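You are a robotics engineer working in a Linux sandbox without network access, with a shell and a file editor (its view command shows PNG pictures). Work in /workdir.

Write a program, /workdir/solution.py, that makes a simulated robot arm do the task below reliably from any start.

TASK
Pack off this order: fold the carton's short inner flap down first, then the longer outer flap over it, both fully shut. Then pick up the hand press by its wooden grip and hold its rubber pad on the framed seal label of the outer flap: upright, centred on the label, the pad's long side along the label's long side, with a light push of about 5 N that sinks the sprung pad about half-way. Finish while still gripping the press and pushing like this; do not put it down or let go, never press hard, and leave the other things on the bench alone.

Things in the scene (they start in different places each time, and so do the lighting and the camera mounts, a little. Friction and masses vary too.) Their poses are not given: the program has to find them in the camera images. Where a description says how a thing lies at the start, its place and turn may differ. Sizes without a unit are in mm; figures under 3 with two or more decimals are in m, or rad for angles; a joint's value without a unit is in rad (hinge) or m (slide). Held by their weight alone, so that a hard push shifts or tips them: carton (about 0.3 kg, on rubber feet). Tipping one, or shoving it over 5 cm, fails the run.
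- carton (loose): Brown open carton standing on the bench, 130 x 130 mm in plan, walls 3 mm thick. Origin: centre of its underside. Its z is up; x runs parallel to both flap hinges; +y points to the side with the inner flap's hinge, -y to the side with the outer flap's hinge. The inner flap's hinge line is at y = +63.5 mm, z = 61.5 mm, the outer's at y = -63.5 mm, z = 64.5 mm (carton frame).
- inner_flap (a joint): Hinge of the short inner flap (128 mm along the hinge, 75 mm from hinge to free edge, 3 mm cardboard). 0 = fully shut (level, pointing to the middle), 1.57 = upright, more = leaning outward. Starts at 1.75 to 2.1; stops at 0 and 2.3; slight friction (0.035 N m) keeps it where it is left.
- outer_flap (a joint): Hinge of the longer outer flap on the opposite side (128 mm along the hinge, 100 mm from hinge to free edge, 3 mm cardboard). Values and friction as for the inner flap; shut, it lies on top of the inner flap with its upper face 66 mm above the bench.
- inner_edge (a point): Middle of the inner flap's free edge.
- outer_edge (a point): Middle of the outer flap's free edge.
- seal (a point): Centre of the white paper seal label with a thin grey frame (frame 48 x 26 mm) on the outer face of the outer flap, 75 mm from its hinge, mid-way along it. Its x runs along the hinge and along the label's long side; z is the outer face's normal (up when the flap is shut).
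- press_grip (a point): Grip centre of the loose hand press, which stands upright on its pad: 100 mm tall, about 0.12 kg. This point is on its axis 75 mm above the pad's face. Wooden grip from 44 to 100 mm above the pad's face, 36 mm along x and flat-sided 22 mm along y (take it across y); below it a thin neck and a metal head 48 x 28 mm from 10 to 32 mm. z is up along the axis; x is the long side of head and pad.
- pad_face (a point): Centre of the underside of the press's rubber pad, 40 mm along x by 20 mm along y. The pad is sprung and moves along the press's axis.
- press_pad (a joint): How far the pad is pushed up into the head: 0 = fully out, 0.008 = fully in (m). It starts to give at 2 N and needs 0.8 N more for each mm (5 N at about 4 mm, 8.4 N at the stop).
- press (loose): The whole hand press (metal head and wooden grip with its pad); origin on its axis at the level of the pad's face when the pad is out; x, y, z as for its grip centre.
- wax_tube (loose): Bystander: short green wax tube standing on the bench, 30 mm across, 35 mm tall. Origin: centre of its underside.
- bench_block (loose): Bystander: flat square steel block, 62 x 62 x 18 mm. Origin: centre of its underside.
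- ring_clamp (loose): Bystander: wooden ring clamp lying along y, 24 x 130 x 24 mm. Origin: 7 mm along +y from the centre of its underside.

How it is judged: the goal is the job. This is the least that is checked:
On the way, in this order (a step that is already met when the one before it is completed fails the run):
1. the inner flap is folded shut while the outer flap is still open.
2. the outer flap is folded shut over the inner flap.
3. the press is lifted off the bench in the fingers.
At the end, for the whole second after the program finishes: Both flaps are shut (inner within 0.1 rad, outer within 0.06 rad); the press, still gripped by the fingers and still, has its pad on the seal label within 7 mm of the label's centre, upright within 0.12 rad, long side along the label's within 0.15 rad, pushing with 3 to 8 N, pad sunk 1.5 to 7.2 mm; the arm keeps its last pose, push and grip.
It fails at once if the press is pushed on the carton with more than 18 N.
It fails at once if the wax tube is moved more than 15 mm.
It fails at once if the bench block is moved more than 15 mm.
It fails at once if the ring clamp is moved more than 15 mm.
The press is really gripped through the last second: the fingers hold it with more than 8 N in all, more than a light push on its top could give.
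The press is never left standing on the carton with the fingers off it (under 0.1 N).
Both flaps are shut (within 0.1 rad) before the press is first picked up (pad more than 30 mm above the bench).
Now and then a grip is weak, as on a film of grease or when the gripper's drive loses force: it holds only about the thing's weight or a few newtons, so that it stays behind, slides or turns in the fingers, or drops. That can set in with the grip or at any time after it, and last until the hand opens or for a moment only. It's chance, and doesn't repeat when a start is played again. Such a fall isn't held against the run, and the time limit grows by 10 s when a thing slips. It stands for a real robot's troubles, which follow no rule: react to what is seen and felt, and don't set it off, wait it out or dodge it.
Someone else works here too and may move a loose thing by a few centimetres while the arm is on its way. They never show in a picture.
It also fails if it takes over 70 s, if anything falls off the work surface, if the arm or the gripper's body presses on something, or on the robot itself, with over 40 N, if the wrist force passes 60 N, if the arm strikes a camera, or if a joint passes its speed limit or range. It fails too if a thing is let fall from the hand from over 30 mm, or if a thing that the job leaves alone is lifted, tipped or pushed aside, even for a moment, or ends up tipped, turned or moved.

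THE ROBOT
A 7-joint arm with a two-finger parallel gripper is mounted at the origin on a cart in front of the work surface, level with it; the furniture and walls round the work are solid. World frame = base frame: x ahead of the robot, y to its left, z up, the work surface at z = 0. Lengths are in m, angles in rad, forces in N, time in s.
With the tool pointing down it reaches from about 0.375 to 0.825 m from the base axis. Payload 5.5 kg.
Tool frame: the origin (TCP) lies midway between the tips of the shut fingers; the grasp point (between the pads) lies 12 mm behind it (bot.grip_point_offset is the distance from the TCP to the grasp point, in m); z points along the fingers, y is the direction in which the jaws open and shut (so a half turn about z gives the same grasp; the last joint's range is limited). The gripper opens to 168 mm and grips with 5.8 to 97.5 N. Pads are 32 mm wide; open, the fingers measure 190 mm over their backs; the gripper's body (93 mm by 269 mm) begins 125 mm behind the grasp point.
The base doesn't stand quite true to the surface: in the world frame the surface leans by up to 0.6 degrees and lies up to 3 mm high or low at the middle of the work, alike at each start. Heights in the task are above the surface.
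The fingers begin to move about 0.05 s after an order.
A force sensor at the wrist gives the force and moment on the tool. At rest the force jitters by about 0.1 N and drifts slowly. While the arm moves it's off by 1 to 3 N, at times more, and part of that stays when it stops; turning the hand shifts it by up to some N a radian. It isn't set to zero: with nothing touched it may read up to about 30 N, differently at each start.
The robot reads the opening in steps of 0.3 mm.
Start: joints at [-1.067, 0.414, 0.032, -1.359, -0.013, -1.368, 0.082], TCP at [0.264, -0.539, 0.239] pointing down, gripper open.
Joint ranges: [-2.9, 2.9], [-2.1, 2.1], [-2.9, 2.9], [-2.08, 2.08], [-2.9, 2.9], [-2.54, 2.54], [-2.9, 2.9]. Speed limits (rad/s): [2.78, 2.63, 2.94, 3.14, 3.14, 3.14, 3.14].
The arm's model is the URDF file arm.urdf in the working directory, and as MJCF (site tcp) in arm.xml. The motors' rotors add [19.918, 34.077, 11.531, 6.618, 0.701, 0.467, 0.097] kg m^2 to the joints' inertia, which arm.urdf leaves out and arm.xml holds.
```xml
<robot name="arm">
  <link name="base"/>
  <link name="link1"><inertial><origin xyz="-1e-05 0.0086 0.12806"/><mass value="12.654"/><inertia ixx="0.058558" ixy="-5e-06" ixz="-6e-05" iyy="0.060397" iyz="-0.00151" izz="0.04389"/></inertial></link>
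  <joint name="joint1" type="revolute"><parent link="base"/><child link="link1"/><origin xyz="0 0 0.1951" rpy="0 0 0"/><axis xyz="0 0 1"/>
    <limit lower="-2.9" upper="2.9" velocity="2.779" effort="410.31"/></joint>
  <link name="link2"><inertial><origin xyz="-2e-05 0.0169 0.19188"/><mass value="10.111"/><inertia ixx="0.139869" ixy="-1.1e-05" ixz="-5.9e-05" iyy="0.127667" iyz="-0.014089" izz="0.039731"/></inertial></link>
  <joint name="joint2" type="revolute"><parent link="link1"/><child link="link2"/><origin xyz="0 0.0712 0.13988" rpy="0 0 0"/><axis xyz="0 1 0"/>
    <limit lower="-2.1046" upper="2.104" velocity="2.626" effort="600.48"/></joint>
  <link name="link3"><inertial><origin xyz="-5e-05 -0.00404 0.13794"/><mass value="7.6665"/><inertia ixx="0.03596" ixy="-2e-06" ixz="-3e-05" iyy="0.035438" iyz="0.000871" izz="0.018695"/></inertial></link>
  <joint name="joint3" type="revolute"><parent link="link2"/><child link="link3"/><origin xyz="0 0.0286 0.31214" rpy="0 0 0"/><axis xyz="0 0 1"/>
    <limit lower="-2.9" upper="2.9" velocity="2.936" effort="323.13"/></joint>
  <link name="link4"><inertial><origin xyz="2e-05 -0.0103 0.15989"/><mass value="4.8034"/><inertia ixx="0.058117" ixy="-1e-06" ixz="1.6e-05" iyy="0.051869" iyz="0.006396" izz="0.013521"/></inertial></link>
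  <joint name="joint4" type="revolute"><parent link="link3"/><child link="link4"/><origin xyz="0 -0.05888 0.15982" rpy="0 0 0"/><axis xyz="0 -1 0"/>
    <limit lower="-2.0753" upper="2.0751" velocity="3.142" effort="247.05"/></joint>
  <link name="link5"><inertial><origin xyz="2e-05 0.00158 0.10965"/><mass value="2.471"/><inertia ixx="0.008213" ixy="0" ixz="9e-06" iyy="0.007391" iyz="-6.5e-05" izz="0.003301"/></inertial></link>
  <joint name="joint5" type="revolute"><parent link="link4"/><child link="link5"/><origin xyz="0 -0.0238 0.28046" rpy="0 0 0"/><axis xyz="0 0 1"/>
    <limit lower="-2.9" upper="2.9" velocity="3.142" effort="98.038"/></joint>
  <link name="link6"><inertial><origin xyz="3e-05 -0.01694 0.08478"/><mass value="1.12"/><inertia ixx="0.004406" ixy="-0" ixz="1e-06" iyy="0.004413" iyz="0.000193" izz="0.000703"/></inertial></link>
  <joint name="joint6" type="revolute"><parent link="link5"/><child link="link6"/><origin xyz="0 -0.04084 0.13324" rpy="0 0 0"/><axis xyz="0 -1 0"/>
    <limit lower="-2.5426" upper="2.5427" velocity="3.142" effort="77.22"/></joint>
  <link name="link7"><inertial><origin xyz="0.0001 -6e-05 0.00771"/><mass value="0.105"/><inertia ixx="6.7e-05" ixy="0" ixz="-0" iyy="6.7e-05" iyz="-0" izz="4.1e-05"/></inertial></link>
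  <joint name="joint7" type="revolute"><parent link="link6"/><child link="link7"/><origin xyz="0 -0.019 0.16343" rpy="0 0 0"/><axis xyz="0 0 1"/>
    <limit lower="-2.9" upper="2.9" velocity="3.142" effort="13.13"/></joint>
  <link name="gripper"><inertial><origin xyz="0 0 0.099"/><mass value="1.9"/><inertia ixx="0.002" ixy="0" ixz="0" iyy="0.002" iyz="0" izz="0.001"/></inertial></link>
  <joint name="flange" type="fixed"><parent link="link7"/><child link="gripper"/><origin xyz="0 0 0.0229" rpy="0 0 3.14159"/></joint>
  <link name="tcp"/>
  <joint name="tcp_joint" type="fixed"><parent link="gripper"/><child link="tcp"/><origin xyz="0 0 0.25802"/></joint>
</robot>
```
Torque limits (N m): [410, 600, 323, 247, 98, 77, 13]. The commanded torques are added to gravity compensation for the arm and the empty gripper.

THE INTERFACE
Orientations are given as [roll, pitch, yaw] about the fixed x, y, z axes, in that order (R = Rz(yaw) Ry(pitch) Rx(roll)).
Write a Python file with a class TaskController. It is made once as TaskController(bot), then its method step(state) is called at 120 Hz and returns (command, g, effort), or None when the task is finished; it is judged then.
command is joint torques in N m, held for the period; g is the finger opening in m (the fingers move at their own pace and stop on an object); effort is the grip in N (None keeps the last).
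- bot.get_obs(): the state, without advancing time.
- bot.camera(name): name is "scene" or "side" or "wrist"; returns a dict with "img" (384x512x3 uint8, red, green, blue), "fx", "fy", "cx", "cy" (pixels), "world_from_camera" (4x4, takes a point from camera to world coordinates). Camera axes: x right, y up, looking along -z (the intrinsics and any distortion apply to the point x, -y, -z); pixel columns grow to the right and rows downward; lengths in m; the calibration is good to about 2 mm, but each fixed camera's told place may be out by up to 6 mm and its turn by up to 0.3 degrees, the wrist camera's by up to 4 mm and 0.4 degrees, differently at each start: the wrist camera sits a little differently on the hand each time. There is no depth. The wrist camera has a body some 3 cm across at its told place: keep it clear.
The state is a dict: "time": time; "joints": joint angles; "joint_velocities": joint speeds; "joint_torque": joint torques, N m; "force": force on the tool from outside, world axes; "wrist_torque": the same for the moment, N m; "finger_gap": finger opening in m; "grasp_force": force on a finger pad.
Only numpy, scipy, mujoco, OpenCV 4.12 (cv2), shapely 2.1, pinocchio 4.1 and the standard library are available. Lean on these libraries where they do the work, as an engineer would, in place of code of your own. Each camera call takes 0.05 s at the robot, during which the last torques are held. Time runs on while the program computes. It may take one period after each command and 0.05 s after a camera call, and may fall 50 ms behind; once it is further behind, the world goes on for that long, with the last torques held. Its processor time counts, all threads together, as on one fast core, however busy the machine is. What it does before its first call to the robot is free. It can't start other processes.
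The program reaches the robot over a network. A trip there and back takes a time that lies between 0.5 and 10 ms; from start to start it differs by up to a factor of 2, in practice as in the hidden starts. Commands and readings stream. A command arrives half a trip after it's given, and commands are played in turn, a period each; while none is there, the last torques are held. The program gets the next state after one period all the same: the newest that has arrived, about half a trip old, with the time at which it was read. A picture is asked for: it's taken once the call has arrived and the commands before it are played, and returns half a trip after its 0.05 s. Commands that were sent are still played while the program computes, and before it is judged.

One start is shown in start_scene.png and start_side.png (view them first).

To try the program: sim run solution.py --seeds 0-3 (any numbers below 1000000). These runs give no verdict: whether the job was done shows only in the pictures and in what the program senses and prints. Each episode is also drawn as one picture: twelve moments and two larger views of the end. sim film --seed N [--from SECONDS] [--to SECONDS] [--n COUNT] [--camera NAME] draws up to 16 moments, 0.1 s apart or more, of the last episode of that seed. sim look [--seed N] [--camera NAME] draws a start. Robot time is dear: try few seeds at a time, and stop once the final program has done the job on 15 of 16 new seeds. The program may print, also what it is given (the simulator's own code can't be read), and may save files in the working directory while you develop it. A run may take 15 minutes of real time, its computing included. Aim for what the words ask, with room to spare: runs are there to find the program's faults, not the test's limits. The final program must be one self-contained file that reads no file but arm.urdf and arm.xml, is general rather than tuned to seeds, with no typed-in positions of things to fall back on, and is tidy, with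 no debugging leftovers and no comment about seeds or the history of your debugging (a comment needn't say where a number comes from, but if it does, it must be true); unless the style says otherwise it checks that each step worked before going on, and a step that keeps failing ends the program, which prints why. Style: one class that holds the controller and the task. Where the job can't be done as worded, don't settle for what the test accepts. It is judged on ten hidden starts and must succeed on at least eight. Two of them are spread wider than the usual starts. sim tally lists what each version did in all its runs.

View /workdir/start_scene.png

View /workdir/start_side.png

```bash
cd /workdir; ls -la; cat arm.xml; sim --help; sim run --help; sim look --help; sim film --help; nproc; python3 -V
```

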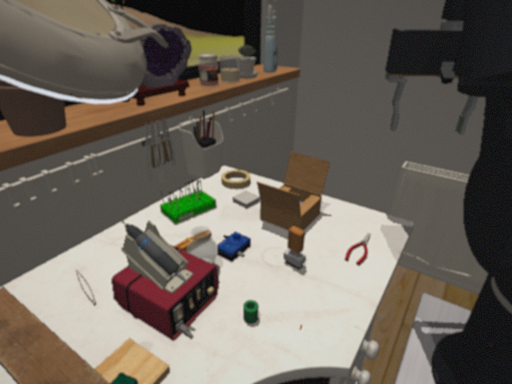

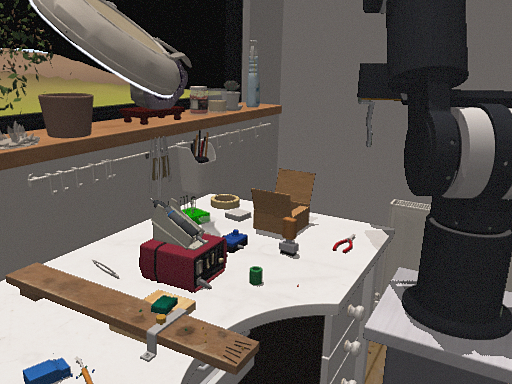

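```text
total 676
drwxr-xr-x  3 agent agent   4096 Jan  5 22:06 .
drwxr-xr-x 23 root  root    4096 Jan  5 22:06 ..
-rw-r--r--  1 agent agent   3487 Jan  1  1970 arm.urdf
-rw-r--r--  1 agent agent   2422 Jan  1  1970 arm.xml
drwxr-xr-x  2 agent agent   4096 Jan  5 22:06 pics
-rw-r--r--  1 agent agent 298109 Jan  1  1970 start_scene.png
-rw-r--r--  1 agent agent 369002 Jan  1  1970 start_side.png
<mujoco model="arm">
  <compiler angle="radian" eulerseq="XYZ"/>
  <worldbody>
    <body name="link1" pos="0 0 0.1951" euler="0 0 0">
      <joint name="joint1" axis="0 0 1" range="-2.9 2.9" armature="19.9"/>
      <inertial pos="-1e-05 0.0086 0.12806" mass="12.654" fullinertia="0.058558 0.060397 0.04389 -5e-06 -6e-05 -0.00151"/>
      <body name="link2" pos="0 0.0712 0.13988" euler="0 0 0">
        <joint name="joint2" axis="0 1 0" range="-2.1046 2.104" armature="34.1"/>
        <inertial pos="-2e-05 0.0169 0.19188" mass="10.111" fullinertia="0.139869 0.127667 0.039731 -1.1e-05 -5.9e-05 -0.014089"/>
        <body name="link3" pos="0 0.0286 0.31214" euler="0 0 0">
          <joint name="joint3" axis="0 0 1" range="-2.9 2.9" armature="11.5"/>
          <inertial pos="-5e-05 -0.00404 0.13794" mass="7.6665" fullinertia="0.03596 0.035438 0.018695 -2e-06 -3e-05 0.000871"/>
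          <body name="link4" pos="0 -0.05888 0.15982" euler="0 0 0">
            <joint name="joint4" axis="0 -1 0" range="-2.0753 2.0751" armature="6.62"/>
            <inertial pos="2e-05 -0.0103 0.15989" mass="4.8034" fullinertia="0.058117 0.051869 0.013521 -1e-06 1.6e-05 0.006396"/>
            <body name="link5" pos="0 -0.0238 0.28046" euler="0 0 0">
              <joint name="joint5" axis="0 0 1" range="-2.9 2.9" armature="0.701"/>
              <inertial pos="2e-05 0.00158 0.10965" mass="2.471" fullinertia="0.008213 0.007391 0.003301 0 9e-06 -6.5e-05"/>
              <body name="link6" pos="0 -0.04084 0.13324" euler="0 0 0">
                <joint name="joint6" axis="0 -1 0" range="-2.5426 2.5427" armature="0.467"/>
                <inertial pos="3e-05 -0.01694 0.08478" mass="1.12" fullinertia="0.004406 0.004413 0.000703 -0 1e-06 0.000193"/>
                <body name="link7" pos="0 -0.019 0.16343" euler="0 0 0">
                  <joint name="joint7" axis="0 0 1" range="-2.9 2.9" armature="0.0969"/>
                  <inertial pos="0.0001 -6e-05 0.00771" mass="0.105" fullinertia="6.7e-05 6.7e-05 4.1e-05 0 -0 -0"/>
                  <body name="gripper" pos="0 0 0.0229" euler="0 0 3.14159">
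                    <inertial pos="0 0 0.099" mass="1.9" diaginertia="0.002 0.002 0.001"/>
                    <site name="tcp" pos="0 0 0.25802"/>
                  </body>
                </body>
              </body>
            </body>
          </body>
        </body>
      </body>
    </body>
  </worldbody>
</mujoco>usage: sim [-h] {run,look,film,tally} ...

positional arguments:
  {run,look,film,tally}

options:
  -h, --help            show this help message and exit
usage: sim run [-h] [--seeds SEEDS] [--film] program

positional arguments:
  program

options:
  -h, --help     show this help message and exit
  --seeds SEEDS
  --film
usage: sim look [-h] [--seed SEED] [--camera CAMERA]

options:
  -h, --help       show this help message and exit
  --seed SEED
  --camera CAMERA
usage: sim film [-h] [--seed SEED] [--from START] [--to STOP] [--n N]
                [--camera CAMERA]

options:
  -h, --help       show this help message and exit
  --seed SEED
  --from START
  --to STOP
  --n N
  --camera CAMERA
4
Python 3.13.15
```

```bash
cd /workdir; for s in 0 1 2 3 4 5; do for c in scene side; do sim look --seed $s --camera $c; done; done; sim look --seed 0 --camera wrist; sim look --seed 0; ls pics; sim tally
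```

```text
picture: /workdir/pics/look_1.png
picture: /workdir/pics/look_2.png
picture: /workdir/pics/look_3.png
picture: /workdir/pics/look_4.png
picture: /workdir/pics/look_5.png
picture: /workdir/pics/look_6.png
picture: /workdir/pics/look_7.png
picture: /workdir/pics/look_8.png
picture: /workdir/pics/look_9.png
picture: /workdir/pics/look_10.png
picture: /workdir/pics/look_11.png
picture: /workdir/pics/look_12.png
picture: /workdir/pics/look_13.png
picture: /workdir/pics/look_14.png
look_1.png
look_10.png
look_11.png
look_12.png
look_13.png
look_14.png
look_2.png
look_3.png
look_4.png
look_5.png
look_6.png
look_7.png
look_8.png
look_9.png
no runs yet
```

```bash
cd /workdir; cat > mont.py <<'E'
import cv2,sys,numpy as np
def mont(files,out,cols=3,scale=1):
    ims=[cv2.imread(f) if isinstance(f,str) else f for f in files]
    h,w=ims[0].shape[:2]
    ims=[cv2.resize(i,(int(w*scale),int(h*scale)),interpolation=cv2.INTER_CUBIC) for i in ims]
    while len(ims)%cols: ims.append(ims[0]*0)
    cv2.imwrite(out,np.vstack([np.hstack(ims[i:i+cols]) for i in range(0,len(ims),cols)]))
if __name__=="__main__": mont(sys.argv[4:],sys.argv[1],int(sys.argv[2]),float(sys.argv[3]))
E
python3 -c "
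import cv2
for i in (1,13,14): print(cv2.imread(f'pics/look_{i}.png').shape)"
python3 mont.py m1.png 3 1 pics/look_{1,3,5,7,9,11}.png; python3 mont.py m2.png 3 1 pics/look_{2,4,6,8,10,12}.png
```

View /workdir/m1.png

View /workdir/m2.png

View /workdir/pics/look_13.png

```text
(384, 512, 3)
(384, 512, 3)
(384, 512, 3)
```

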